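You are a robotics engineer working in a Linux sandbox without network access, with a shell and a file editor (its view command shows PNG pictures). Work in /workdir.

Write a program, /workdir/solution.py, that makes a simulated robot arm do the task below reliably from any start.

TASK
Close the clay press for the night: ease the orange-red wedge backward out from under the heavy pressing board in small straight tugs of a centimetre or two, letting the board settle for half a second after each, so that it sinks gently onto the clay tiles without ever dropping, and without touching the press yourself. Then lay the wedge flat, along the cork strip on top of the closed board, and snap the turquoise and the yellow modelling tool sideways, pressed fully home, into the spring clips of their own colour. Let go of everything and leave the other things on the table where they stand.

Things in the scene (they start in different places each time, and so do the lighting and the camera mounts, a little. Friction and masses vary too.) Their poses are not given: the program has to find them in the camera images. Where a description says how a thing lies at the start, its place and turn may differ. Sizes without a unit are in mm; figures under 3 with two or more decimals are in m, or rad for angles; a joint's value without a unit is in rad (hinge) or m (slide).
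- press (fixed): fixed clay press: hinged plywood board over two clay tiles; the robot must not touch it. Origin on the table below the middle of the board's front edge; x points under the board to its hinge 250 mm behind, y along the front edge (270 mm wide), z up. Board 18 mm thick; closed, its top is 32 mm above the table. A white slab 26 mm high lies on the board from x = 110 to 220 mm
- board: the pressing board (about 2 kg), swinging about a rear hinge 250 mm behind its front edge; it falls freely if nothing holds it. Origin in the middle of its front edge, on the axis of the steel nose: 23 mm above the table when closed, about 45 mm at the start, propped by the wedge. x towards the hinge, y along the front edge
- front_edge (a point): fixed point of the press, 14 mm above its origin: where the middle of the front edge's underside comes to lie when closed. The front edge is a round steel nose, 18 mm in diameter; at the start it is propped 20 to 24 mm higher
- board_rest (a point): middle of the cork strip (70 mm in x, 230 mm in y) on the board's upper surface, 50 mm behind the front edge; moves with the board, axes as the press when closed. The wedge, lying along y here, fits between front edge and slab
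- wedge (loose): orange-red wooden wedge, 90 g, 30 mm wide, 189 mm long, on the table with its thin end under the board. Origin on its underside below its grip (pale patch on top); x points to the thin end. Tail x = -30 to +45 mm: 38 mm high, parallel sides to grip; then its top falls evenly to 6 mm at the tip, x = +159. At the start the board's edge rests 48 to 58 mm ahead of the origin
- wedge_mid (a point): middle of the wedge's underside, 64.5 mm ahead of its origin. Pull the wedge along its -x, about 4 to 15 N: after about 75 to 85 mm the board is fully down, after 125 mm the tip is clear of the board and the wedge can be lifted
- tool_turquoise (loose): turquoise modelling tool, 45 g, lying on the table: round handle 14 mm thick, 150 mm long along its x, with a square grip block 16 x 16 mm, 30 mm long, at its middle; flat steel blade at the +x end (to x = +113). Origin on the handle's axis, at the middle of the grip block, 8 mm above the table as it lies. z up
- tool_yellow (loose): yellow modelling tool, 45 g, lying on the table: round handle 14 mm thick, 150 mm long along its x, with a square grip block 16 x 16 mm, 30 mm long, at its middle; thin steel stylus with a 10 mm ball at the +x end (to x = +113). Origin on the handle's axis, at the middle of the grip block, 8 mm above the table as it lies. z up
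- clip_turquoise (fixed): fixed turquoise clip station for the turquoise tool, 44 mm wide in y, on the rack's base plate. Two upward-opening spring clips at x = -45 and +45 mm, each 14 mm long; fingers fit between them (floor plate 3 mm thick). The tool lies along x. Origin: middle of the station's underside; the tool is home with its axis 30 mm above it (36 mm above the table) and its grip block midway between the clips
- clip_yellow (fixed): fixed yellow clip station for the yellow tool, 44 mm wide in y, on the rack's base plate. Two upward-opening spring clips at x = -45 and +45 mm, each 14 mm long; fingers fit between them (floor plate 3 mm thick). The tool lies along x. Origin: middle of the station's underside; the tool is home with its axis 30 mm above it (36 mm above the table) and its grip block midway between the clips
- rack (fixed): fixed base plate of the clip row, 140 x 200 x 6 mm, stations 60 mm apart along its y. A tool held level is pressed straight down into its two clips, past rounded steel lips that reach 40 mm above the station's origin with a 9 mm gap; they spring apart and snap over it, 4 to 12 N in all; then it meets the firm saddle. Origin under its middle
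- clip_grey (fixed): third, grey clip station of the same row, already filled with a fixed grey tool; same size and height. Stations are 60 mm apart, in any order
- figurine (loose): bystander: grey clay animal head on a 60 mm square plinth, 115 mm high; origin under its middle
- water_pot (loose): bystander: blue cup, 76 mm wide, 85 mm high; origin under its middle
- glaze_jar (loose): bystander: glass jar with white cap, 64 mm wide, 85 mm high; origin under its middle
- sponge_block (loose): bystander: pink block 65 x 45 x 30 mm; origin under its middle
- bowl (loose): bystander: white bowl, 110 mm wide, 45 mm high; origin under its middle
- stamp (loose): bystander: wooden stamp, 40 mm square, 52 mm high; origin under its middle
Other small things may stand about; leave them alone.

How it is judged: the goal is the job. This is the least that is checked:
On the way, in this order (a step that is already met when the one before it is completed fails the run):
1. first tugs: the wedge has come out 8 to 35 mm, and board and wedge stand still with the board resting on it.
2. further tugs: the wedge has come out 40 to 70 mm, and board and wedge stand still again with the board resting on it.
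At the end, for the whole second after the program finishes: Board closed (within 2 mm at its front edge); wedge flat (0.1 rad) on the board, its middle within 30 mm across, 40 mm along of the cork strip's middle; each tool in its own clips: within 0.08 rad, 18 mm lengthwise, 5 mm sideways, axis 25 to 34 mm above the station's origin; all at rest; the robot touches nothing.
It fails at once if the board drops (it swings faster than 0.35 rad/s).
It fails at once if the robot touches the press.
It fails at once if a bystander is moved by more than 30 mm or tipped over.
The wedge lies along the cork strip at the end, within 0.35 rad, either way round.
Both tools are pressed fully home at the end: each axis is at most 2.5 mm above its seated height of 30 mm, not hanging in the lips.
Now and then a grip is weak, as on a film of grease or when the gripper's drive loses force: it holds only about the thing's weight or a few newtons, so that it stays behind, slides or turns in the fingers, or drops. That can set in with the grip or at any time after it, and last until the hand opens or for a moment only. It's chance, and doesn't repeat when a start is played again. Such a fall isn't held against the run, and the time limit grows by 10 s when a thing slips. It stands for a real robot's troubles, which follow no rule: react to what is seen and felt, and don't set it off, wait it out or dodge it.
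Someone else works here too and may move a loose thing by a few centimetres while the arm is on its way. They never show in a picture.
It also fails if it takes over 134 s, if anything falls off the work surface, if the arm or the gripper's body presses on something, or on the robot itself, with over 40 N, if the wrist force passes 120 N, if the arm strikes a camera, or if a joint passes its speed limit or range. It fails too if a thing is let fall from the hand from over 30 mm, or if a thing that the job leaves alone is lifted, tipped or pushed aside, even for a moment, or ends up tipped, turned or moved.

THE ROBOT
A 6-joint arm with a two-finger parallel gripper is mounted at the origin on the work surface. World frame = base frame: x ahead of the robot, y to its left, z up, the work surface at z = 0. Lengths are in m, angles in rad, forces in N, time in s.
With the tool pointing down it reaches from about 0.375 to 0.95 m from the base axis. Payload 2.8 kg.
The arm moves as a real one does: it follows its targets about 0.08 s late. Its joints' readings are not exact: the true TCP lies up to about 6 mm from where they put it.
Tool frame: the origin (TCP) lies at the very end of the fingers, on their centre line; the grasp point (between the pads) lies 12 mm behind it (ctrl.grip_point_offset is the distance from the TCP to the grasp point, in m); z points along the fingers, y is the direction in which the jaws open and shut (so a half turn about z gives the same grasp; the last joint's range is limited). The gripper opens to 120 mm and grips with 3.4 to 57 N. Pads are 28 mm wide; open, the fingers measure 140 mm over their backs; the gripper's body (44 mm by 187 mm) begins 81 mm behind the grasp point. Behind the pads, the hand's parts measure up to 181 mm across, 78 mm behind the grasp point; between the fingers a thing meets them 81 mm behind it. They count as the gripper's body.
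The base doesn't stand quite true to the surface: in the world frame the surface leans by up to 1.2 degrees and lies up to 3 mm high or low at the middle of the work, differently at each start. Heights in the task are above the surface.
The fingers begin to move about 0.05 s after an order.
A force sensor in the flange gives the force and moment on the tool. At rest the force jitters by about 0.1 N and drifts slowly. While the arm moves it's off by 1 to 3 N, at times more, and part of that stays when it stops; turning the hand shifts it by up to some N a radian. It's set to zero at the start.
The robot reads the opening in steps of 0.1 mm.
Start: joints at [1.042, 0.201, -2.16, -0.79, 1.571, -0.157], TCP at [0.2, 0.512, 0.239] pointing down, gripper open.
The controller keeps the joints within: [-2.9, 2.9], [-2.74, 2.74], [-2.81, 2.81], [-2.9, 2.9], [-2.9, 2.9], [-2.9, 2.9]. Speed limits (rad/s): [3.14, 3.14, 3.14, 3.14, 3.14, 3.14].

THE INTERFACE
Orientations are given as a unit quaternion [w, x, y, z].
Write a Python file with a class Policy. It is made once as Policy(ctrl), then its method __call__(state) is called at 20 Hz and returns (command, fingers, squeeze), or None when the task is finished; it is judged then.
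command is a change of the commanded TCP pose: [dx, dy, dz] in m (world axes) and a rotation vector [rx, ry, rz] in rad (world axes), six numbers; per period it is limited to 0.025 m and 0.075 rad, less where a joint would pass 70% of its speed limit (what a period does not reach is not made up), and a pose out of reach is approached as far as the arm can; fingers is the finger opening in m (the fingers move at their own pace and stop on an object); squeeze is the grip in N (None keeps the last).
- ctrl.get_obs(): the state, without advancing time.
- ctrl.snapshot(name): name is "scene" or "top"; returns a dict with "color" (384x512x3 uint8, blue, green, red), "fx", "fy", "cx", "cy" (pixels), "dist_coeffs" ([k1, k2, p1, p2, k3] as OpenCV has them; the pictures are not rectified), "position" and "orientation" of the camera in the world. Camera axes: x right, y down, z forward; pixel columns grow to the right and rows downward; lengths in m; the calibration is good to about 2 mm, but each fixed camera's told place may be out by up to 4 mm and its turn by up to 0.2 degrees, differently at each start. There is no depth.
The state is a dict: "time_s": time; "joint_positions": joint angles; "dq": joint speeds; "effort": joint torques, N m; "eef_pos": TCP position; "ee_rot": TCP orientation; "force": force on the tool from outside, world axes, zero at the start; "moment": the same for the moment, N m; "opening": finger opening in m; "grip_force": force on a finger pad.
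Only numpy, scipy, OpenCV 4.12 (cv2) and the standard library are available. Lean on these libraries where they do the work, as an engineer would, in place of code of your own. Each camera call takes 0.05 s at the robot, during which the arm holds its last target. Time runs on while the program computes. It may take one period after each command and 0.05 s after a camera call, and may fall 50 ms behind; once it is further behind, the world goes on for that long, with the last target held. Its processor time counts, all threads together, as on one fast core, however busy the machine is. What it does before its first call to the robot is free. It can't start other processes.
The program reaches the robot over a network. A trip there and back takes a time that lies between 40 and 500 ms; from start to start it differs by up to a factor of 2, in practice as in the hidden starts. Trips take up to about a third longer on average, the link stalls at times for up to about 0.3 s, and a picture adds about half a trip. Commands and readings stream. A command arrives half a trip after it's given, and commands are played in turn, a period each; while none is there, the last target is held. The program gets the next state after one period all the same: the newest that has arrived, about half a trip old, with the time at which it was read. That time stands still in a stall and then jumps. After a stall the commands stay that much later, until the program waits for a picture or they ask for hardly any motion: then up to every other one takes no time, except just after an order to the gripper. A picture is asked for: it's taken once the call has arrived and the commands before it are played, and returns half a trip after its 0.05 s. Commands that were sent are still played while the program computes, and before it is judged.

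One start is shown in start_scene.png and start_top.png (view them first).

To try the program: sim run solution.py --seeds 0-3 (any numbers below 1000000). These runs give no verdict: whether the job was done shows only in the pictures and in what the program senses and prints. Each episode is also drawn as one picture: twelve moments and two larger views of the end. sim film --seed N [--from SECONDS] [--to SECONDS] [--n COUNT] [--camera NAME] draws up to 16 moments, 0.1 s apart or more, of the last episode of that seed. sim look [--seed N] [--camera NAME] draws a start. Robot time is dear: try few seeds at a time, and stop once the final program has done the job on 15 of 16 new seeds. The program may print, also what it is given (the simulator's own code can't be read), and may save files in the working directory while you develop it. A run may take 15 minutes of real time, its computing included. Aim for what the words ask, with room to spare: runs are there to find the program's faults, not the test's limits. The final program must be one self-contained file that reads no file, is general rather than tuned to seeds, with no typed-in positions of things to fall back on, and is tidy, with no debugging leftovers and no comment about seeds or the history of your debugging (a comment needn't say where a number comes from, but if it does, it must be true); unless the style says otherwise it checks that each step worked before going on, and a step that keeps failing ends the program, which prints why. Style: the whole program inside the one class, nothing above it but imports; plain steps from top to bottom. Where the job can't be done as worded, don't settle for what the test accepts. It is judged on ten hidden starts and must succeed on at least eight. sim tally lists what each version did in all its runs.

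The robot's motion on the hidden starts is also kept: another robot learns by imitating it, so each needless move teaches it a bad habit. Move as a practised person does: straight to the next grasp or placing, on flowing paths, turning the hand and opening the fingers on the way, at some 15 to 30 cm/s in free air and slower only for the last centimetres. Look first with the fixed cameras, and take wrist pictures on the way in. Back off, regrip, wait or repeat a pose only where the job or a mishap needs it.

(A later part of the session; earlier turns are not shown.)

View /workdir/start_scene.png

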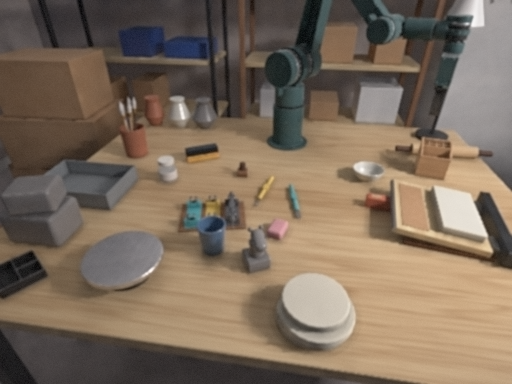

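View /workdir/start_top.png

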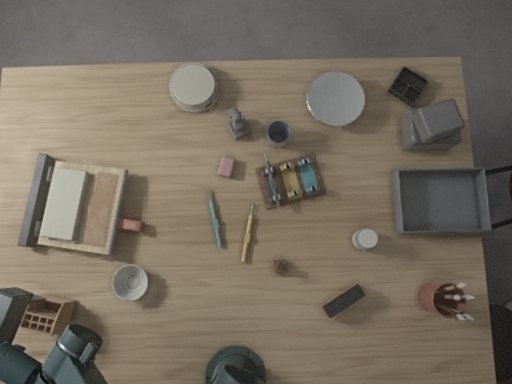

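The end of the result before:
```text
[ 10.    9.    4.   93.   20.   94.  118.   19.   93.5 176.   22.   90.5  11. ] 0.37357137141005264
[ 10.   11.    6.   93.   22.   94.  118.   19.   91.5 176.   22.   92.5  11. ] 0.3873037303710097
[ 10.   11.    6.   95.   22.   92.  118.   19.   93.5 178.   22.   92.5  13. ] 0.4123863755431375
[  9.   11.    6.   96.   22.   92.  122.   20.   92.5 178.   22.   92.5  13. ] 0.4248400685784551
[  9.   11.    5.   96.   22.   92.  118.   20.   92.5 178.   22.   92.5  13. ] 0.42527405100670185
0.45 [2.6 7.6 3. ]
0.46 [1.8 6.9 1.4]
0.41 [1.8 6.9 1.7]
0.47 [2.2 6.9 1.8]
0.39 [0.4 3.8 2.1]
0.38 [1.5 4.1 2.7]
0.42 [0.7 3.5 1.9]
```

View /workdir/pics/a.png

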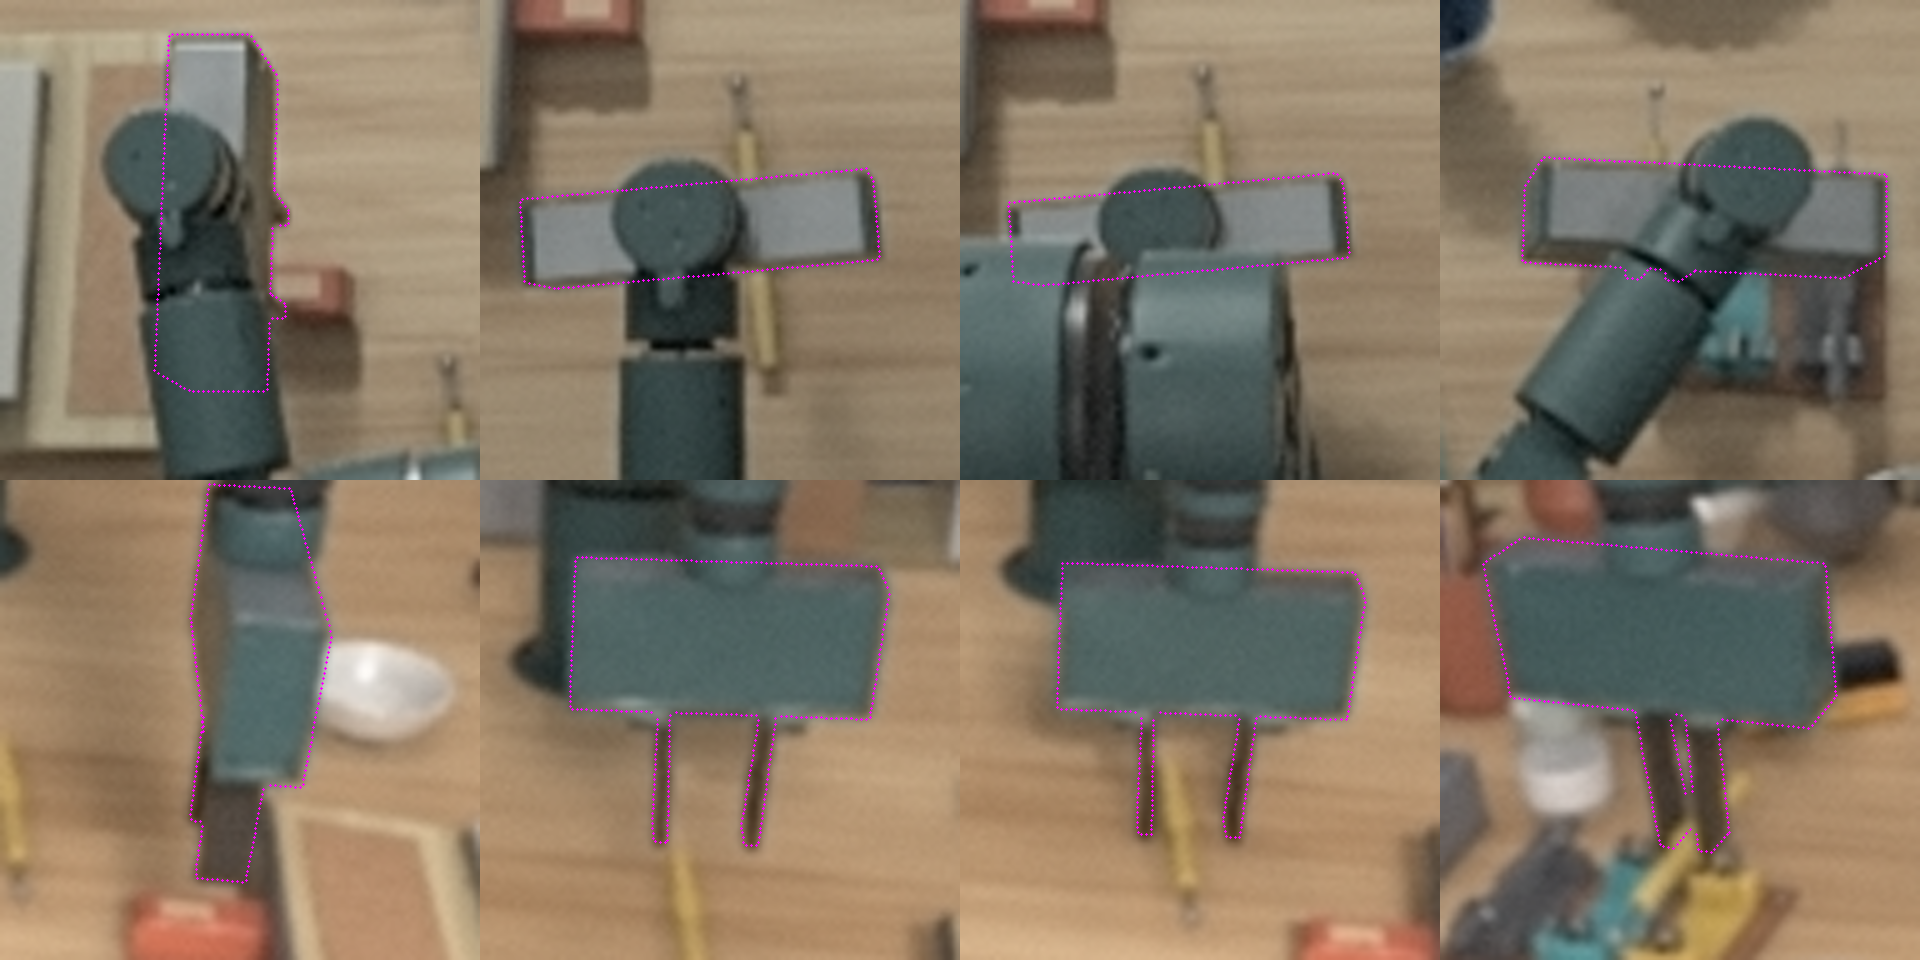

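```bash
cd /workdir; cat > solution.py <<'E'
from itertools import product

import cv2
import numpy as np
from scipy.spatial.transform import Rotation


class Policy:
    """Close the clay press, lay its wedge on the board and snap both tools into their clips.

    Poses are 4x4 matrices in the world as the cameras see it. The hand's pose has its origin at the
    fingertips, y across the jaws and z up towards the wrist. The steps are generators that yield one
    command per period.
    """

    PERIOD = 0.05
    TRIES = 4
    SQUEEZE = 35.0
    FAST, NEAR, SLOW = 0.30, 0.15, 0.05  # peak speeds
    HOVER = 0.08  # fingertips above the table while the cameras check a grasp or a placing
    TUG = 0.017
    WEDGE_CLEAR = 0.184  # from the wedge's origin to the front edge once its tip is free
    WEDGE_GRIP = (0.0, 0.0, 0.016)  # fingertips in the wedge's frame
    TOOL_GRIP = (0.0, 0.0, -0.0035)  # fingertips in the tool's frame
    WEDGE_OPENING, TOOL_OPENING = 0.054, 0.038
    ON_LIPS = 0.014  # height above home of a tool that lies on the lips

    def __init__(self, ctrl):
        cv2.setNumThreads(1)
        self.ctrl = ctrl
        self.state = None
        self.target = None  # commanded hand pose, in the arm's own readings
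        self.fingers = None
        self.hand_offset = np.zeros(3)  # where the cameras see the hand, less where the arm reads it
        self.hand_located = False
        self.scene_shift = 0.0  # sideways disagreement between the two cameras
        self.plane = np.zeros(3)  # the table's height is plane @ (x, y, 1)
        self.start_views = self.press = self.rack = self.wedge = None
        self.tools, self.homes = {}, {}
        self.wedge_corners = np.vstack([self.box((-30, 45), (-15, 15), (0, 38)),
                                        self.box((159,), (-15, 15), (0, 6))])
        grid = self.box(range(-28, 159, 4), (-11, 0, 11), range(3, 38, 8))
        self.wedge_points = grid[grid[:, 2] < np.interp(grid[:, 0], (0.045, 0.159), (0.038, 0.006))]
        self.tool_points = self.box(range(-74, 75, 4), (-3, 3), (-3, 3))
        self.steps = self.job()

    def __call__(self, state):
        self.state = state
        try:
            return next(self.steps, None)
        except RuntimeError as reason:
            print(f"Stopped: {reason}")
            return None

    # ------------------------------------------------------------------ the job

    def job(self):
        self.target = self.pose(self.state["eef_pos"], self.yaw(self.reading()))
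        self.survey()
        colours = sorted(self.tools, key=lambda colour: self.distance(self.tools[colour], self.wedge))
        in_the_way = [colour for colour in colours if self.blocks_wedge(self.tools[colour])]
        for colour in in_the_way:
            yield from self.stow_tool(colour)
        yield from self.draw_wedge()
        yield from self.lay_wedge()
        for colour in colours:
            if colour not in in_the_way:
                yield from self.stow_tool(colour)
        yield from self.move((self.above(self.hand(), 0.11), self.FAST))
        self.picture("scene")

    def survey(self):
        """Find everything before moving. The cork strip and the rack's plate give the table's lean."""
        self.start_views = {name: self.picture(name) for name in ("top", "scene")}
        board, board_shift = self.find_board()
        rack, rack_shift, stations = self.find_rack()
        self.scene_shift = rack_shift
        marks = np.vstack([self.place(board, self.box((0,), (-115, 115), (-46,))),
                           self.place(rack, self.box((-70, 70), (0,), (2,)))])
        self.plane = np.linalg.lstsq(np.c_[marks[:, :2], np.ones(4)], marks[:, 2])[0]
        self.press, self.rack = self.level(board, 0), self.level(rack, 0)
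        self.wedge = self.find_propping_wedge(list(self.start_views.values()))
        for colour, y in stations.items():
            self.homes[colour] = self.rack @ self.pose([0, y, 0.036])
            bar = self.find_bar(self.start_views["top"], colour, (0.15, 0.014), 0.008, f"{colour} tool")
            self.tools[colour] = self.fit_lying_tool([self.start_views["top"]], colour, bar)

    def blocks_wedge(self, tool):
        """Whether a tool lies in the lane along which the wedge has to come out."""
        axis = self.box(range(-75, 114, 4), (0,), (0,))
        x, y, _ = self.place(np.linalg.inv(self.wedge) @ tool, axis).T
        return np.any((x > -self.pull_left() - 0.045) & (np.abs(y) < 0.035))

    # ------------------------------------------------------------------ the wedge

    def draw_wedge(self):
        """Grip the wedge's tail and tug it out, gripping again if it stays behind."""
        self.fingers = self.WEDGE_OPENING
        yield from self.travel(self.above(self.wedge, self.HOVER), 0.115)
        self.wedge = self.find_propping_wedge(self.locate_hand())
        for _ in range(self.TRIES):
            gripped = yield from self.grasp(self.wedge @ self.pose(self.WEDGE_GRIP), 0.030)
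            if gripped and (yield from self.tug_wedge()):
                return
            print("The wedge is not held; gripping it again.")
            yield from self.release(self.WEDGE_OPENING)
        raise RuntimeError("the wedge does not come out from under the board")

    def tug_wedge(self):
        """Equal straight tugs. While the board settles, a picture shows whether the wedge came along."""
        count = max(round(self.pull_left() / self.TUG), 1)
        tug = self.pose([-self.pull_left() / count, 0, 0])
        for _ in range(count):
            self.wedge = self.wedge @ tug
            yield from self.move((self.hand() @ tug, self.SLOW))
            yield from self.hold(0.3)
            lags = np.arange(0, 0.025, 0.002)
            poses = [self.wedge @ self.pose([lag, 0, 0]) for lag in lags]
            seen, _ = self.match([self.picture("scene")], "red", poses, [self.press_corners()])
            if self.distance(seen, self.wedge) > 0.007 or self.hand_empty():
                self.wedge = seen
                return False
        return True

    def pull_left(self):
        return self.WEDGE_CLEAR + (np.linalg.inv(self.press) @ self.wedge)[0, 3]

    def lay_wedge(self):
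        """Lay the held wedge along the cork strip, picking it up again if it slips."""
        grip = self.pose(self.WEDGE_GRIP)
        for _ in range(self.TRIES):
            if (yield from self.carry_wedge(grip)):
                return
            print("The wedge slipped; picking it up again.")
            grip = yield from self.pick_up_wedge()
        raise RuntimeError("the wedge keeps slipping on its way to the cork strip")

    def carry_wedge(self, grip):
        rests = [self.press @ self.pose([0.05, 0, 0.032], turn) @ self.pose([-0.0645, 0, 0])
                 for turn in (-np.pi / 2, np.pi / 2)]
        goal = max((rest @ grip for rest in rests), key=lambda hand: hand[0, 0])
        start = self.hand()
        lifted = self.above(start, max(self.height(start), self.height(goal)) + 0.022)
        yield from self.move((lifted, self.NEAR))

        # A drooping tip would run under the board and lift it.
        droops = np.arange(-0.1, 0.5, 0.05)
        poses = [lifted @ self.pose(pitch=droop) @ np.linalg.inv(grip) for droop in droops]
        seen, _ = self.match([self.picture("scene")], "red", poses, [self.press_corners(32)])
        if self.hand_empty():
            return False
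        if self.height(seen @ self.pose([0.159, 0, 0])) < 0.035:
            yield from self.set_down(start)
            return False

        yield from self.move((self.above(goal, self.height(lifted)), self.FAST),
                             (self.raised(goal, 0.008), self.NEAR), until=self.hand_empty)
        self.wedge = self.hand() @ np.linalg.inv(grip)
        return not self.hand_empty() and (yield from self.set_down(goal))

    def set_down(self, goal):
        """Lower the wedge until it bears, and let go. Tells whether it was still in the hand."""
        yield from self.move((self.raised(goal, 0.003), self.NEAR))
        yield from self.move((self.raised(goal, -0.002), 0.006), until=self.pushed_up(4))
        held = not self.hand_empty()
        yield from self.release(self.WEDGE_OPENING)
        return held

    def pick_up_wedge(self):
        """Grip the loose wedge near its centre of mass; returns the hand's pose in the wedge's frame."""
        self.fingers = self.WEDGE_OPENING
        self.wedge = yield from self.find_fallen("red", "wedge", (0.17, 0.03))
        goal = self.easier_way_round(self.wedge @ self.pose([0.03, 0, 0.016]))
        yield from self.travel(self.raised(goal, 0.05), 0.13)
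        if not (yield from self.grasp(goal, 0.030)):
            raise RuntimeError("the fallen wedge cannot be gripped by its sides")
        return np.linalg.inv(self.wedge) @ goal

    # ------------------------------------------------------------------ the tools

    def stow_tool(self, colour):
        for _ in range(self.TRIES):
            if (yield from self.pick_up_tool(colour)) and (yield from self.clip_tool(colour)):
                return
            print(f"The {colour} tool is not home; looking for it.")
            yield from self.release(self.TOOL_OPENING)
            self.tools[colour] = yield from self.find_fallen(colour, f"{colour} tool", (0.15, 0.014))
        raise RuntimeError(f"the {colour} tool could not be brought into its clips")

    def pick_up_tool(self, colour):
        """Go to the tool, check that it still lies there, and grip its block."""
        tool = self.easier_way_round(self.tools[colour])
        self.fingers = self.TOOL_OPENING
        yield from self.travel(self.above(tool, self.HOVER), 0.095)
        views = self.locate_hand()
        if self.height(tool) < 0.01:
            seen = self.track_tool(views[:1], colour, tool)
            if self.distance(seen, tool) > 0.007 or abs(self.yaw(np.linalg.inv(tool) @ seen)) > 0.12:
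                print(f"The {colour} tool has been moved.")
                tool = seen
        self.tools[colour] = tool
        return (yield from self.grasp(tool @ self.pose(self.TOOL_GRIP), 0.016))

    def clip_tool(self, colour):
        """Carry the tool over its clips, check how it lies in the hand, and press it home."""
        grip = self.pose(self.TOOL_GRIP)
        home = self.easier_way_round(self.homes[colour])
        yield from self.travel(self.above(home, self.HOVER), self.carry_height(home), until=self.hand_empty)
        if self.hand_empty():
            return False
        views = self.locate_hand()
        held = self.hand() @ np.linalg.inv(grip)
        poses = self.variations(held, x=np.arange(-0.03, 0.031, 0.003), pitch=np.arange(-0.9, 0.91, 0.1))
        seen, _ = self.match(views, colour, poses)
        slip = np.linalg.inv(held) @ seen
        if abs(slip[0, 3]) > 0.008:
            home = home @ self.pose([-slip[0, 3], 0, 0])
        goal = home @ grip
        for _ in range(self.TRIES):
            if self.hand_empty():
                break
            seated = yield from self.press_home(goal)
            lost = self.hand_empty()
            yield from self.release(self.TOOL_OPENING)
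            if seated or lost:
                return not lost
            print(f"The {colour} tool did not snap in; gripping it again on the lips.")
            if not (yield from self.grasp(self.raised(goal, self.ON_LIPS), 0.016)):
                break
        return False

    def carry_height(self, goal):
        """Carry a tool low, unless its ends would pass something tall: the cup, the jar or the figurine."""
        top = self.start_views["top"]
        reach = self.box((-105, 140), (-30, 30), (0,))
        swept = np.vstack([self.place(self.above(end, self.HOVER), reach) for end in (self.hand(), goal)])
        rack = self.place(self.rack, self.box((-75, 75), (-105, 105), (0, 46)))
        grey = (top["grey"] > 0.2) & ~self.silhouette(top, rack)
        bulky = cv2.morphologyEx(grey.astype(np.uint8), cv2.MORPH_OPEN, np.ones((9, 9), np.uint8))
        return 0.145 if bulky[self.silhouette(top, swept)].any() else self.HOVER

    def press_home(self, goal):
        """Press down through the lips, giving way sideways, until the firm saddle is felt."""
        zero = self.state["force"].copy()
        if self.height(self.hand()) > self.height(goal) + 0.022:
            yield from self.move((self.raised(goal, 0.022), self.NEAR))
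        while not self.hand_empty():
            _, sideways, up = (self.state["force"] - zero) @ goal[:3, :3]
            to_send = self.height(self.hand()) - self.height(goal)
            to_go = self.height(self.pose(self.hand_offset) @ self.reading()) - self.height(goal)
            if to_go < 0.005 and up > 14:
                return True
            if up > 25 or to_send < -0.009:
                break
            speed = np.interp(to_send, (0.002, 0.005), (0.004, 0.018))
            give = 0.0006 * (sideways - np.clip(sideways, -1.5, 1.5)) if to_go > 0.002 else 0.0
            yield self.command(self.target @ self.pose(np.array([0, give, -speed]) * self.PERIOD))
        return False

    # ------------------------------------------------------------------ gripping

    def grasp(self, goal, width):
        """Bring the open fingers to the goal and close them. Tells whether they hold this width."""
        legs = [(goal, self.SLOW)]
        away = (np.linalg.inv(goal) @ self.hand())[:3, 3]
        if away[2] > 0.03:
            legs.insert(0, (self.raised(goal, 0.012), self.NEAR))
            if np.hypot(*away[:2]) > 0.012:
                legs.insert(0, (self.raised(goal, 0.7 * away[2]), self.NEAR))
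        if not (yield from self.move(*legs, until=self.pushed_up(12))):
            yield from self.move((self.raised(self.pose(self.hand_offset) @ self.reading(), 0.002), self.FAST))
        yield from self.hold(0.1)
        self.fingers = 0.0
        openings = []
        while len(openings) < 30:
            yield self.command(self.target)
            openings.append(self.state["opening"])
            if len(openings) > 2 and openings[-3] < width + 0.003:
                break
        return abs(self.state["opening"] - width) < 0.003

    def release(self, opening):
        self.fingers = opening
        for _ in range(40):
            yield self.command(self.target)
            if self.state["opening"] > opening - 0.015:
                return
        raise RuntimeError("the fingers do not open")

    def hand_empty(self):
        return self.state["opening"] < 0.01

    def pushed_up(self, limit):
        """A test for whether the upward force on the hand has grown by this much from now."""
        zero = self.state["force"][2]
        return lambda: self.state["force"][2] - zero > limit

    # ------------------------------------------------------------------ moving

    def travel(self, goal, height, until=None):
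        """Up to a height above the table, across, and down to the goal, in one flowing path."""
        legs = [(self.above(goal, height), self.FAST), (goal, self.FAST)]
        if self.height(self.hand()) < height:
            legs.insert(0, (self.above(self.hand(), height), self.FAST))
        yield from self.move(*legs, until=until)

    def move(self, *legs, until=None):
        """Run through (pose, peak speed) legs, each starting while the one before it slows down.

        Returns False if `until` came true on the way.
        """
        origin = previous = self.hand()
        plan, end, last = [], 0.0, 0.0
        for pose, speed in legs:
            shift = pose[:3, 3] - previous[:3, 3]
            turn = Rotation.from_matrix(pose[:3, :3] @ previous[:3, :3].T).as_rotvec()
            length = np.linalg.norm(shift)
            duration = max(1.5 * length / speed, np.sqrt(4 * length), np.linalg.norm(turn) / 0.9, self.PERIOD)
            begin = end - 0.5 * min(last, duration)
            plan.append((begin, duration, shift, turn))
            previous, end, last = pose, begin + duration, duration
        for time in np.arange(self.PERIOD, end + self.PERIOD, self.PERIOD):
            if until and until():
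                return False
            pose = self.pose(-self.hand_offset) @ origin
            for begin, duration, shift, turn in plan:
                phase = np.clip((time - begin) / duration, 0, 1)
                share = phase ** 2 * (3 - 2 * phase)
                pose[:3, 3] += share * shift
                pose[:3, :3] = Rotation.from_rotvec(share * turn).as_matrix() @ pose[:3, :3]
            yield self.command(pose)
        return True

    def hold(self, seconds):
        for _ in range(round(seconds / self.PERIOD)):
            yield self.command(self.target)

    def command(self, target):
        turn = Rotation.from_matrix(target[:3, :3] @ self.target[:3, :3].T).as_rotvec()
        change = np.r_[target[:3, 3] - self.target[:3, 3], turn]
        self.target = target
        return change, self.fingers, self.SQUEEZE

    def hand(self):
        """The commanded hand pose, as the cameras would see it."""
        return self.pose(self.hand_offset) @ self.target

    def reading(self):
        """The hand pose that the arm reads."""
        pose = self.pose(self.state["eef_pos"])
        pose[:3, :3] = Rotation.from_quat(self.state["ee_rot"], scalar_first=True).as_matrix() * [1, -1, -1]
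        return pose

    # ------------------------------------------------------------------ finding things

    def find_board(self):
        """The propped board's pose, from its white slab and the cork strip beside it."""
        views = list(self.start_views.values())
        slab = self.find_bar(self.start_views["top"], "white", (0.22, 0.11), 0.065, "press")
        cork = [("cork", self.box((15, 85), (-115, 115), (9, 9.5)))]
        guesses = [slab @ self.pose(yaw=turn) @ self.pose([-0.167, 0, -0.02], pitch=0.088)
                   for turn in (-np.pi / 2, np.pi / 2)]
        fits = [self.fit(views, cork, guess, 0.01, (0.015, 0.015, 0.1), shift=0.01) for guess in guesses]
        board, support, shift = max(fits, key=lambda result: result[1])
        if support < 0.2:
            raise RuntimeError("the cork strip cannot be made out")
        return board, shift

    def find_rack(self):
        """The rack's pose from the outline of its plate, and where along it the coloured stations are."""
        top = self.start_views["top"]
        bars = {colour: self.find_bar(top, colour, (0.11, 0.044), 0.015, f"{colour} clip station")
                for colour in ("yellow", "turquoise")}
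        yellow = bars["yellow"]
        pitch = 0.06 * round((np.linalg.inv(yellow) @ bars["turquoise"])[1, 3] / 0.06)
        parts = [("dark", self.box((-70, 70), (-100, 100), (0, 6)))]
        parts += [(None, self.box((x - 7, x + 7), (y - 22, y + 22), (6, 28)))
                  for x, y in product((-45, 45), (-60, 0, 60))]
        fits = [self.fit(list(self.start_views.values()), parts, yellow @ self.pose([0, middle, -0.015]),
                         0.01, (0.015, 0.015, 0.1), shift=0.01)
                for middle in ([pitch / 2] if abs(pitch) > 0.1 else [0, pitch])]
        rack, support, shift = max(fits, key=lambda result: result[1])
        if support < 0.3:
            raise RuntimeError("the rack's plate cannot be made out")
        return rack, shift, {colour: 0.06 * round((np.linalg.inv(rack) @ bar)[1, 3] / 0.06)
                             for colour, bar in bars.items()}

    def find_propping_wedge(self, views):
        """The wedge's pose from its tail, which sticks out from under the front edge."""
        poses = self.variations(self.press, x=np.arange(-0.08, -0.047, 0.004), y=np.arange(-0.12, 0.12, 0.004))
        guess, score = self.match(views, "red", poses, [self.press_corners()])
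        if score < 0.1:
            raise RuntimeError("the wedge cannot be seen at the board's front edge")
        return self.fit(views, [("red", self.wedge_corners)], guess, (0.005, 0.005, 0), (0, 0, 0.015),
                        covers=[self.press_corners(), *self.hand_corners()])[0]

    def fit_lying_tool(self, views, colour, guess):
        handle = [(colour, self.box((-75, 75), (-6, 6), (-6, 6)))]
        return self.fit(views, handle, self.level(guess, 0.008), (0.005, 0.005, 0), (0, 0, 0.1),
                        covers=self.hand_corners())[0]

    def track_tool(self, views, colour, tool):
        """Where a tool lies now that may have been pushed a few centimetres over the table."""
        for step, count, turns in ((0.01, 7, np.arange(-0.6, 0.61, 0.15)), (0.003, 3, np.arange(-0.12, 0.13, 0.04))):
            shifts = np.arange(-count, count + 1) * step
            tool, _ = self.match(views, colour, self.variations(tool, x=shifts, y=shifts, yaw=turns))
        return tool

    def find_fallen(self, colour, label, size):
        """Swing the arm out of the top camera's view and find a thing that may lie tilted on another."""
        bearing = np.arctan2(self.target[1, 3], self.target[0, 3])
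        bearing -= 0.7 * np.sign(bearing)
        aside = self.pose([0.55 * np.cos(bearing), 0.55 * np.sin(bearing), 0], self.yaw(self.target))
        yield from self.travel(self.level(aside, 0.14), 0.14)
        views = [self.picture("top"), self.picture("scene")]
        bar = self.find_bar(views[0], colour, size, 0.008, label)
        ray = views[0]["position"] - bar[:3, 3]
        lifts = [self.pose(ray * lift / ray[2]) @ bar for lift in np.arange(-0.012, 0.07, 0.006)]
        poses = np.vstack([self.variations(lift, yaw=(0, np.pi), pitch=np.arange(-0.45, 0.46, 0.075))
                           for lift in lifts])
        pose, score = self.match(views, colour, poses)
        return pose

    def locate_hand(self):
        """Measure the arm's error at this place by finding the hand in a picture; returns the views."""
        yield from self.hold(0.1)
        views = [self.picture(name) for name in (("scene",) if self.hand_located else ("scene", "top"))]
        reading = self.reading()
        parts = [("dark", corners) for corners in self.hand_shape()]
        seen, support, _ = self.fit(views, parts, self.pose(self.hand_offset) @ reading,
                                    0.002 if self.hand_located else 0.01, 0)
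        if not self.hand_located:
            self.target[:3, 3] = reading[:3, 3]  # the arm sags below its target at the start
        if support > 0.2:
            self.hand_offset = seen[:3, 3] - reading[:3, 3]
            self.hand_located = True
        return views

    def hand_shape(self):
        """Corners of the two fingers and of the gripper's body, in the hand's frame."""
        half = self.state["opening"] * 500
        finger = np.vstack([self.box((-13, 13), (half, half + 9), (0,)),
                            self.box((-14, 14), (half + 5, half + 11), (96,))])
        return [finger, finger * [1, -1, 1], self.box((-22, 22), (-92.5, 92.5), (96, 178))]

    def hand_corners(self):
        hand = self.pose(self.hand_offset) @ self.reading()
        return [self.place(hand, corners) for corners in self.hand_shape()]

    def press_corners(self, top=54):
        return self.place(self.press, self.box((-12, 250), (-135, 135), (0, top)))

    # ------------------------------------------------------------------ reading pictures

    def picture(self, name):
        """Take a picture and split it into colour maps, with the bare table as the neutral colour."""
        view = dict(self.ctrl.snapshot(name), name=name)
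        self.state = self.ctrl.get_obs()
        view["axes"] = Rotation.from_quat(view["orientation"], scalar_first=True).as_matrix()
        # The cameras blur colour more than brightness; evening that out removes false fringes.
        luma, *chroma = cv2.split(cv2.cvtColor(view["color"].astype(np.float32), cv2.COLOR_BGR2YCrCb))
        image = cv2.cvtColor(cv2.merge([cv2.GaussianBlur(luma, None, 1.0), *chroma]), cv2.COLOR_YCrCb2BGR)
        table = np.stack(np.mgrid[0.35:0.8:0.01, -0.4:0.4:0.01, 0:1], -1)[:, :, 0]
        wood = np.median(self.sample(image, self.project(view, table)), axis=(0, 1))
        b, g, r = (channel / level for channel, level in zip(cv2.split(image), wood))
        view["light"] = np.maximum(g, 0.4)
        view["dark"] = -0.4 * luma / wood[1]
        view["grey"] = (b - r) / view["light"]
        view["cork"] = 1.5 * (r - g) / view["light"]
        view["white"] = np.minimum(view["grey"] - 0.08, 0.4 * (g - 0.6))
        view["red"] = np.maximum(r - np.maximum(g, b), 0)
        view["yellow"] = np.maximum(g - b - 0.7 * np.maximum(r - g, 0), 0)
        view["turquoise"] = np.maximum(g - r - 0.7 * np.maximum(b - g, 0), 0)
        return view

    @staticmethod
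    def tint(view, colour):
        """How surely each pixel has this colour, from 0 to 1."""
        floor = 0.14 if colour == "red" else 0.04
        return np.clip((view[colour] / view["light"] - floor) / 0.12, 0, 1)

    def find_bar(self, view, colour, size, height, label):
        """Rough pose of the bar of this colour, length and width that stands out most within reach."""
        cell, half = 0.005, 150
        middle = np.array([0.55, 0, height])
        rows, columns = np.mgrid[-half:half + 1, -half:half + 1] * cell
        plan = self.sample(self.tint(view, colour), self.project(view, middle + np.dstack([columns, rows, 0 * rows])))
        plan[(np.abs(columns) > 0.3) | (np.abs(rows) > 0.68)] = 0
        length, width = (2 * int(side / cell / 2) + 1 for side in size)
        found = []
        for yaw in np.arange(-np.pi / 2, np.pi / 2, 0.1):
            turned = cv2.warpAffine(plan, cv2.getRotationMatrix2D((half, half), np.degrees(yaw), 1), plan.shape)
            lines = cv2.blur(turned, (length, 1))
            flanks = np.maximum(np.roll(lines, width // 2 + 3, 0), np.roll(lines, -(width // 2 + 3), 0))
            _, score, _, spot = cv2.minMaxLoc(cv2.blur(cv2.blur(lines, (1, width)) - flanks, (5, 1)))
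            x, y = (np.array(spot) - half) * cell
            found.append((self.pose(middle, yaw) @ self.pose([x, y, 0]), score))
        pose, score = max(found, key=lambda pair: pair[1])
        if score < 0.2:
            raise RuntimeError(f"the {label} cannot be seen")
        return pose

    def match(self, views, colour, poses, covers=()):
        """The pose that puts most of the wedge (red) or a tool onto its colour, and its score from -1 to 1.

        Pixels where it could be hidden, by the hand, the covers or anything grey, count neither way.
        """
        poses = np.asarray(poses)
        shape = self.wedge_points if colour == "red" else self.tool_points
        points = shape @ poses[:, :3, :3].transpose(0, 2, 1) + poses[:, None, :3, 3]
        scores = np.zeros(len(poses))
        for view in views:
            tint = self.tint(view, colour)
            evidence = tint - (1 - tint) * (view["grey"] < 0.2)
            if colour in self.homes:
                station = self.silhouette(view, self.place(self.homes[colour], self.box((-62, 62), (-28, 28), (-34, -5))))
                evidence[station] -= (tint * self.tint(self.start_views[view["name"]], colour))[station] * 0.7
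            for corners in [*covers, *self.hand_corners()]:
                evidence[self.silhouette(view, corners)] = 0
            scores += self.sample(evidence, self.project(view, points)).mean(1) / len(views)
        return poses[scores.argmax()], scores.max()

    def fit(self, views, parts, guess, slide, turn, shift=0.0, covers=()):
        """Pull the outline of convex (colour, corners) parts onto the colour edges in the views.

        `slide`, `turn` (per world axis) and `shift` (of the scene camera) say how far each may be out.
        Returns the pose, the share of the outline that lies on an edge, and the shift.
        """
        steps = np.arange(-4, 4.01, 0.25)
        spread = np.r_[np.ones(3) * slide, np.ones(3) * turn, shift]
        pose, change = guess.copy(), np.zeros(7)
        for tolerance in (2.0, 2.0, 1.0, 0.6, 0.4, 0.4):
            rows, gaps, weights = [np.zeros((0, 7))], [[]], [[]]
            for view in views:
                is_scene = view["name"] == "scene"
                shifted = self.pose([0, change[6] * is_scene, 0]) @ pose
                solids = [(colour, self.place(shifted, corners)) for colour, corners in parts]
                for colour, points, normals in self.outline(view, solids + [(None, cover) for cover in covers]):
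                    pixels = self.project(view, points)
                    across = pixels[:, None] + normals[:, None] * steps[:, None]
                    profile = self.sample(view[colour], across, cv2.INTER_CUBIC)
                    fall = profile[:, :-6] - profile[:, 6:]
                    gap = steps[3:-3][fall.argmax(1)]
                    nudged = self.project(view, points[:, None] + 1e-4 * np.eye(3)) - pixels[:, None]
                    slope = np.einsum("nij,nj->ni", nudged, normals) / 1e-4
                    rows.append(np.c_[slope, np.cross(points - pose[:3, 3], slope), slope[:, 1] * is_scene])
                    gaps.append(gap)
                    weights.append(np.clip(fall.max(1) / 0.02 - 0.7, 0, 1) / (1 + (gap / tolerance) ** 2))
            rows, gaps, weights = np.vstack(rows), np.concatenate(gaps), np.concatenate(weights)
            scaled = rows * spread
            change = spread * np.linalg.solve(scaled.T * weights @ scaled + np.eye(7),
                                              scaled.T * weights @ (gaps + rows @ change))
            pose[:3, 3] = guess[:3, 3] + change[:3]
            pose[:3, :3] = Rotation.from_rotvec(change[3:6]).as_matrix() @ guess[:3, :3]
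        return pose, weights.sum() / max(len(weights), 30), change[6]

    def outline(self, view, solids):
        """For each coloured solid, points on its visible outline and their outward directions.

        A solid is hidden by those listed after it, and merges with others of its colour.
        """
        hulls = []
        for colour, corners in solids:
            pixels = self.project(view, corners)
            order = cv2.convexHull(pixels.astype(np.float32), returnPoints=False).ravel()
            edges = np.roll(pixels[order], -1, 0) - pixels[order]
            lengths = np.linalg.norm(edges, axis=1)
            normals = edges[:, ::-1] * [1, -1] / lengths[:, None]
            hulls.append((colour, corners[order], lengths, normals, (normals * pixels[order]).sum(1)))
        for index, (colour, corners, lengths, normals, _) in enumerate(hulls):
            if colour is None:
                continue
            ends = np.cumsum(lengths)
            along = np.arange(0.5, ends[-1], 1.0)
            edge = np.searchsorted(ends, along)
            rest = ((ends[edge] - along) / lengths[edge])[:, None]
            points = corners[edge] * rest + np.roll(corners, -1, 0)[edge] * (1 - rest)
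            outside = self.project(view, points) + normals[edge]
            free = np.ones(len(points), bool)
            for *_, sides, limits in [hull for hull in hulls[:index] if hull[0] == colour] + hulls[index + 1:]:
                free &= (outside @ sides.T - limits).max(1) > 0.5
            if free.any():
                yield colour, points[free], normals[edge][free]

    def silhouette(self, view, corners):
        hull = cv2.convexHull(np.round(self.project(view, corners)).astype(np.int32))
        return cv2.fillConvexPoly(np.zeros(view["light"].shape, np.uint8), hull, 1).astype(bool)

    def project(self, view, points):
        """Pixel positions of an array of world points."""
        shift = self.scene_shift if view["name"] == "scene" else 0.0
        rays = (points - view["position"] + [0, shift, 0]) @ view["axes"]
        x, y = rays[..., 0] / rays[..., 2], rays[..., 1] / rays[..., 2]
        bulge = 1 + view["dist_coeffs"][0] * (x * x + y * y)
        return np.stack([x * bulge * view["fx"] + view["cx"], y * bulge * view["fy"] + view["cy"]], -1)

    @staticmethod
    def sample(image, pixels, method=cv2.INTER_LINEAR):
        return cv2.remap(image, pixels.astype(np.float32), None, method, borderMode=cv2.BORDER_REPLICATE)

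    # ------------------------------------------------------------------ geometry

    def height(self, pose):
        return pose[2, 3] - self.plane @ [pose[0, 3], pose[1, 3], 1]

    def above(self, pose, height):
        """The pose moved straight up or down to this height above the table."""
        return self.pose([0, 0, height - self.height(pose)]) @ pose

    def raised(self, pose, distance):
        return pose @ self.pose([0, 0, distance])

    def level(self, pose, height):
        """The pose set parallel to the table, at this height above it."""
        flat = self.pose(pose[:3, 3], self.yaw(pose))
        flat[:3, :3] = Rotation.from_rotvec([self.plane[1], -self.plane[0], 0]).as_matrix() @ flat[:3, :3]
        return self.above(flat, height)

    def easier_way_round(self, pose):
        """The pose or its half turn, whichever points away from the robot and so keeps the wrist mid-range."""
        return pose if pose[:2, 0] @ pose[:2, 3] > 0 else pose @ self.pose(yaw=np.pi)

    @staticmethod
    def variations(pose, x=(0,), y=(0,), z=(0,), yaw=(0,), pitch=(0,), roll=(0,)):
        """The pose with every combination of these changes, made in its own frame."""
        changes = np.stack(np.meshgrid(x, y, z, yaw, pitch, roll), -1).reshape(-1, 6)
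        moves = np.tile(np.eye(4), (len(changes), 1, 1))
        moves[:, :3, 3] = changes[:, :3]
        moves[:, :3, :3] = Rotation.from_euler("ZYX", changes[:, 3:]).as_matrix()
        return pose @ moves

    @staticmethod
    def pose(position=(0, 0, 0), yaw=0.0, pitch=0.0):
        pose = np.eye(4)
        pose[:3, :3] = Rotation.from_euler("ZY", [yaw, pitch]).as_matrix()
        pose[:3, 3] = position
        return pose

    @staticmethod
    def place(pose, points):
        return points @ pose[:3, :3].T + pose[:3, 3]

    @staticmethod
    def yaw(pose):
        return np.arctan2(pose[1, 0], pose[0, 0])

    @staticmethod
    def distance(one, other):
        return np.linalg.norm(one[:3, 3] - other[:3, 3])

    @staticmethod
    def box(x, y, z):
        """Every combination of these coordinates, given in mm, as points in m."""
        return np.array(list(product(x, y, z))) / 1000
E
cat > devtail.py <<'E'

import pickle, time as _t
np.set_printoptions(precision=1,suppress=True,linewidth=200)
Base=Policy
class Policy(Base):
    def __init__(s,c):
        super().__init__(c); s.log=[]; s.pics=[]; s.ev=[]
    def say(s,*a): print('%.1f'%s.state['time_s'],*a)
    def __call__(s,st):
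        r=super().__call__(st)
        g=s.steps; n=[]
        while g is not None: n.append(g.gi_code.co_name); g=g.gi_yieldfrom
        s.log.append((dict(st),s.target.copy(),'/'.join(n[1:]),s.hand_offset.copy()))
        if r is None:
            f='data/r_%d.pkl'%(s.pics[0][1]['position'][0]*1e6)
            pickle.dump(dict(log=s.log,pics=s.pics,ev=s.ev),open(f,'wb')); pk={}
            for a,_,n,_ in s.log: pk[n]=max(pk.get(n,0),abs(a['force'][2]))
            print(f,{k:round(float(v)) for k,v in pk.items() if v>8})
        return r
    def picture(s,n):
        v=super().picture(n); s.pics.append((n,{k:v[k] for k in('color','fx','fy','cx','cy','dist_coeffs','position','orientation')},dict(s.state),s.hand_offset.copy())); return v
    def survey(s):
        super().survey(); e=np.linalg.inv(s.press)@s.wedge; s.say('plane',s.plane*1e3,'wedge',e[:3,3]*1e3,'%.3f'%s.yaw(e))
    def locate_hand(s):
        v=yield from super().locate_hand(); s.say('offset',s.hand_offset*1e3,'sup %.2f'%s.sup,'err',(s.reading()-s.target)[:3,3]*1e3); return v
    def fit(s,*a,**k):
        r=super().fit(*a,**k); s.sup=r[1]; return r
    def match(s,views,colour,poses,*a,**k):
        p,sc=super().match(views,colour,poses,*a,**k); e=np.linalg.inv(s.hand())@p
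        if VERB: s.say('   match',colour,e[:3,3]*1e3,'pitch %.2f yaw %.2f score %.2f'%(-e[2,0],s.yaw(e),sc),'F',s.state['force'],'g %.1f'%s.state['grip_force'])
        return p,sc
    def togo(s,g): return (np.linalg.inv(g)@s.pose(s.hand_offset)@s.reading())[:3,3]*1e3
    def press_home(s,g):
        r=yield from super().press_home(g); s.say('press',r,s.togo(g)); s.ev.append(('seat',len(s.pics),s.reading())); return r
    def set_down(s,g,*a,**k):
        r=yield from super().set_down(g,*a,**k); s.say('set',r,s.togo(g)); return r
E
cat > touchtail.py <<'E'
    def grasp(s,goal,w):
        if w<.02:
            yield from s.move((s.raised(goal,.007),.15)); yield from s.hold(.5); t=s.pushed_up(3)
            while not t(): yield s.command(s.raised(s.target,-.00025))
            s.say('TABLE at %.1f'%(1e3*s.height(s.pose(s.hand_offset)@s.reading()))); s.ev.append(('table',len(s.pics),s.reading()))
        return (yield from super().grasp(goal,w))
E
(cat solution.py; echo VERB=1; cat devtail.py touchtail.py) > dev.py; sim run dev.py --seeds 0-2
```

```text
seed 0: ran (2.43 s, 0.19 s of it while the program computed)
  peaks (forces smoothed over 0.04 s; joint_speed as a share of its limit): {'wrist_N': 0.24, 'joint_speed': 0.0}
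  printed:
    0.8    match red [-137.8 -350.8 -219. ] pitch -0.02 yaw 0.05 score 0.08 F [-0.3 -0.6 -0.1] g 0.0
    Stopped: the wedge cannot be seen at the board's front edge
    data/r_324260.pkl {}
seed 1: stopped at 3.90 s: the program stopped with an error, or used up its computing time (3.9 s, 0.3 s of it while the program computed)
  peaks (forces smoothed over 0.04 s; joint_speed as a share of its limit): {'wrist_N': 1.49, 'joint_speed': 0.23}
  printed:
    Traceback (most recent call last):
      File "/workdir/dev.py", line 665, in __call__
        r=super().__call__(st)
      File "/workdir/dev.py", line 50, in __call__
        return next(self.steps, None)
      File "/workdir/dev.py", line 64, in job
        yield from self.draw_wedge()
      File "/workdir/dev.py", line 100, in draw_wedge
        self.wedge = self.find_propping_wedge(self.locate_hand())
                     ~~~~~~~~~~~~~~~~~~~~~~~~^^^^^^^^^^^^^^^^^^^^
      File "/workdir/dev.py", line 391, in find_propping_wedge
        guess, score = self.match(views, "red", poses, [self.press_corners()])
                       ~~~~~~~~~~^^^^^^^^^^^^^^^^^^^^^^^^^^^^^^^^^^^^^^^^^^^^^
      File "/workdir/dev.py", line 684, in match
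        p,sc=super().match(views,colour,poses,*a,**k); e=np.linalg.inv(s.hand())@p
             ~~~~~~~~~~~~~^^^^^^^^^^^^^^^^^^^^^^^^^^^
      File "/workdir/dev.py", line 513, in match
        tint = self.tint(view, colour)
      File "/workdir/dev.py", line 480, in tint
        return np.clip((view[colour] / view["light"] - floor) / 0.12, 0, 1)
                        ~~~~^^^^^^^^
    TypeError: tuple indices must be integers or slices, not str
    0.7    match red [-156.4 -468.6 -242.1] pitch 0.00 yaw 0.34 score 0.18 F [-0.2  0.   0. ] g 0.0
    0.7 plane [-7.9 -4.1 -2. ] wedge [-52.   30.3   0. ] -0.000
seed 2: ran (2.33 s, 0.21 s of it while the program computed)
  peaks (forces smoothed over 0.04 s; joint_speed as a share of its limit): {'wrist_N': 0.04, 'joint_speed': 0.0}
  printed:
    0.7    match red [-236.7 -511.4 -232.6] pitch -0.02 yaw 0.08 score 0.05 F [ 0.2 -0.1 -0.1] g 0.0
    Stopped: the wedge cannot be seen at the board's front edge
    data/r_313667.pkl {}
seed 1 drawn, picture: /workdir/pics/film_16_1.png
3 run
```

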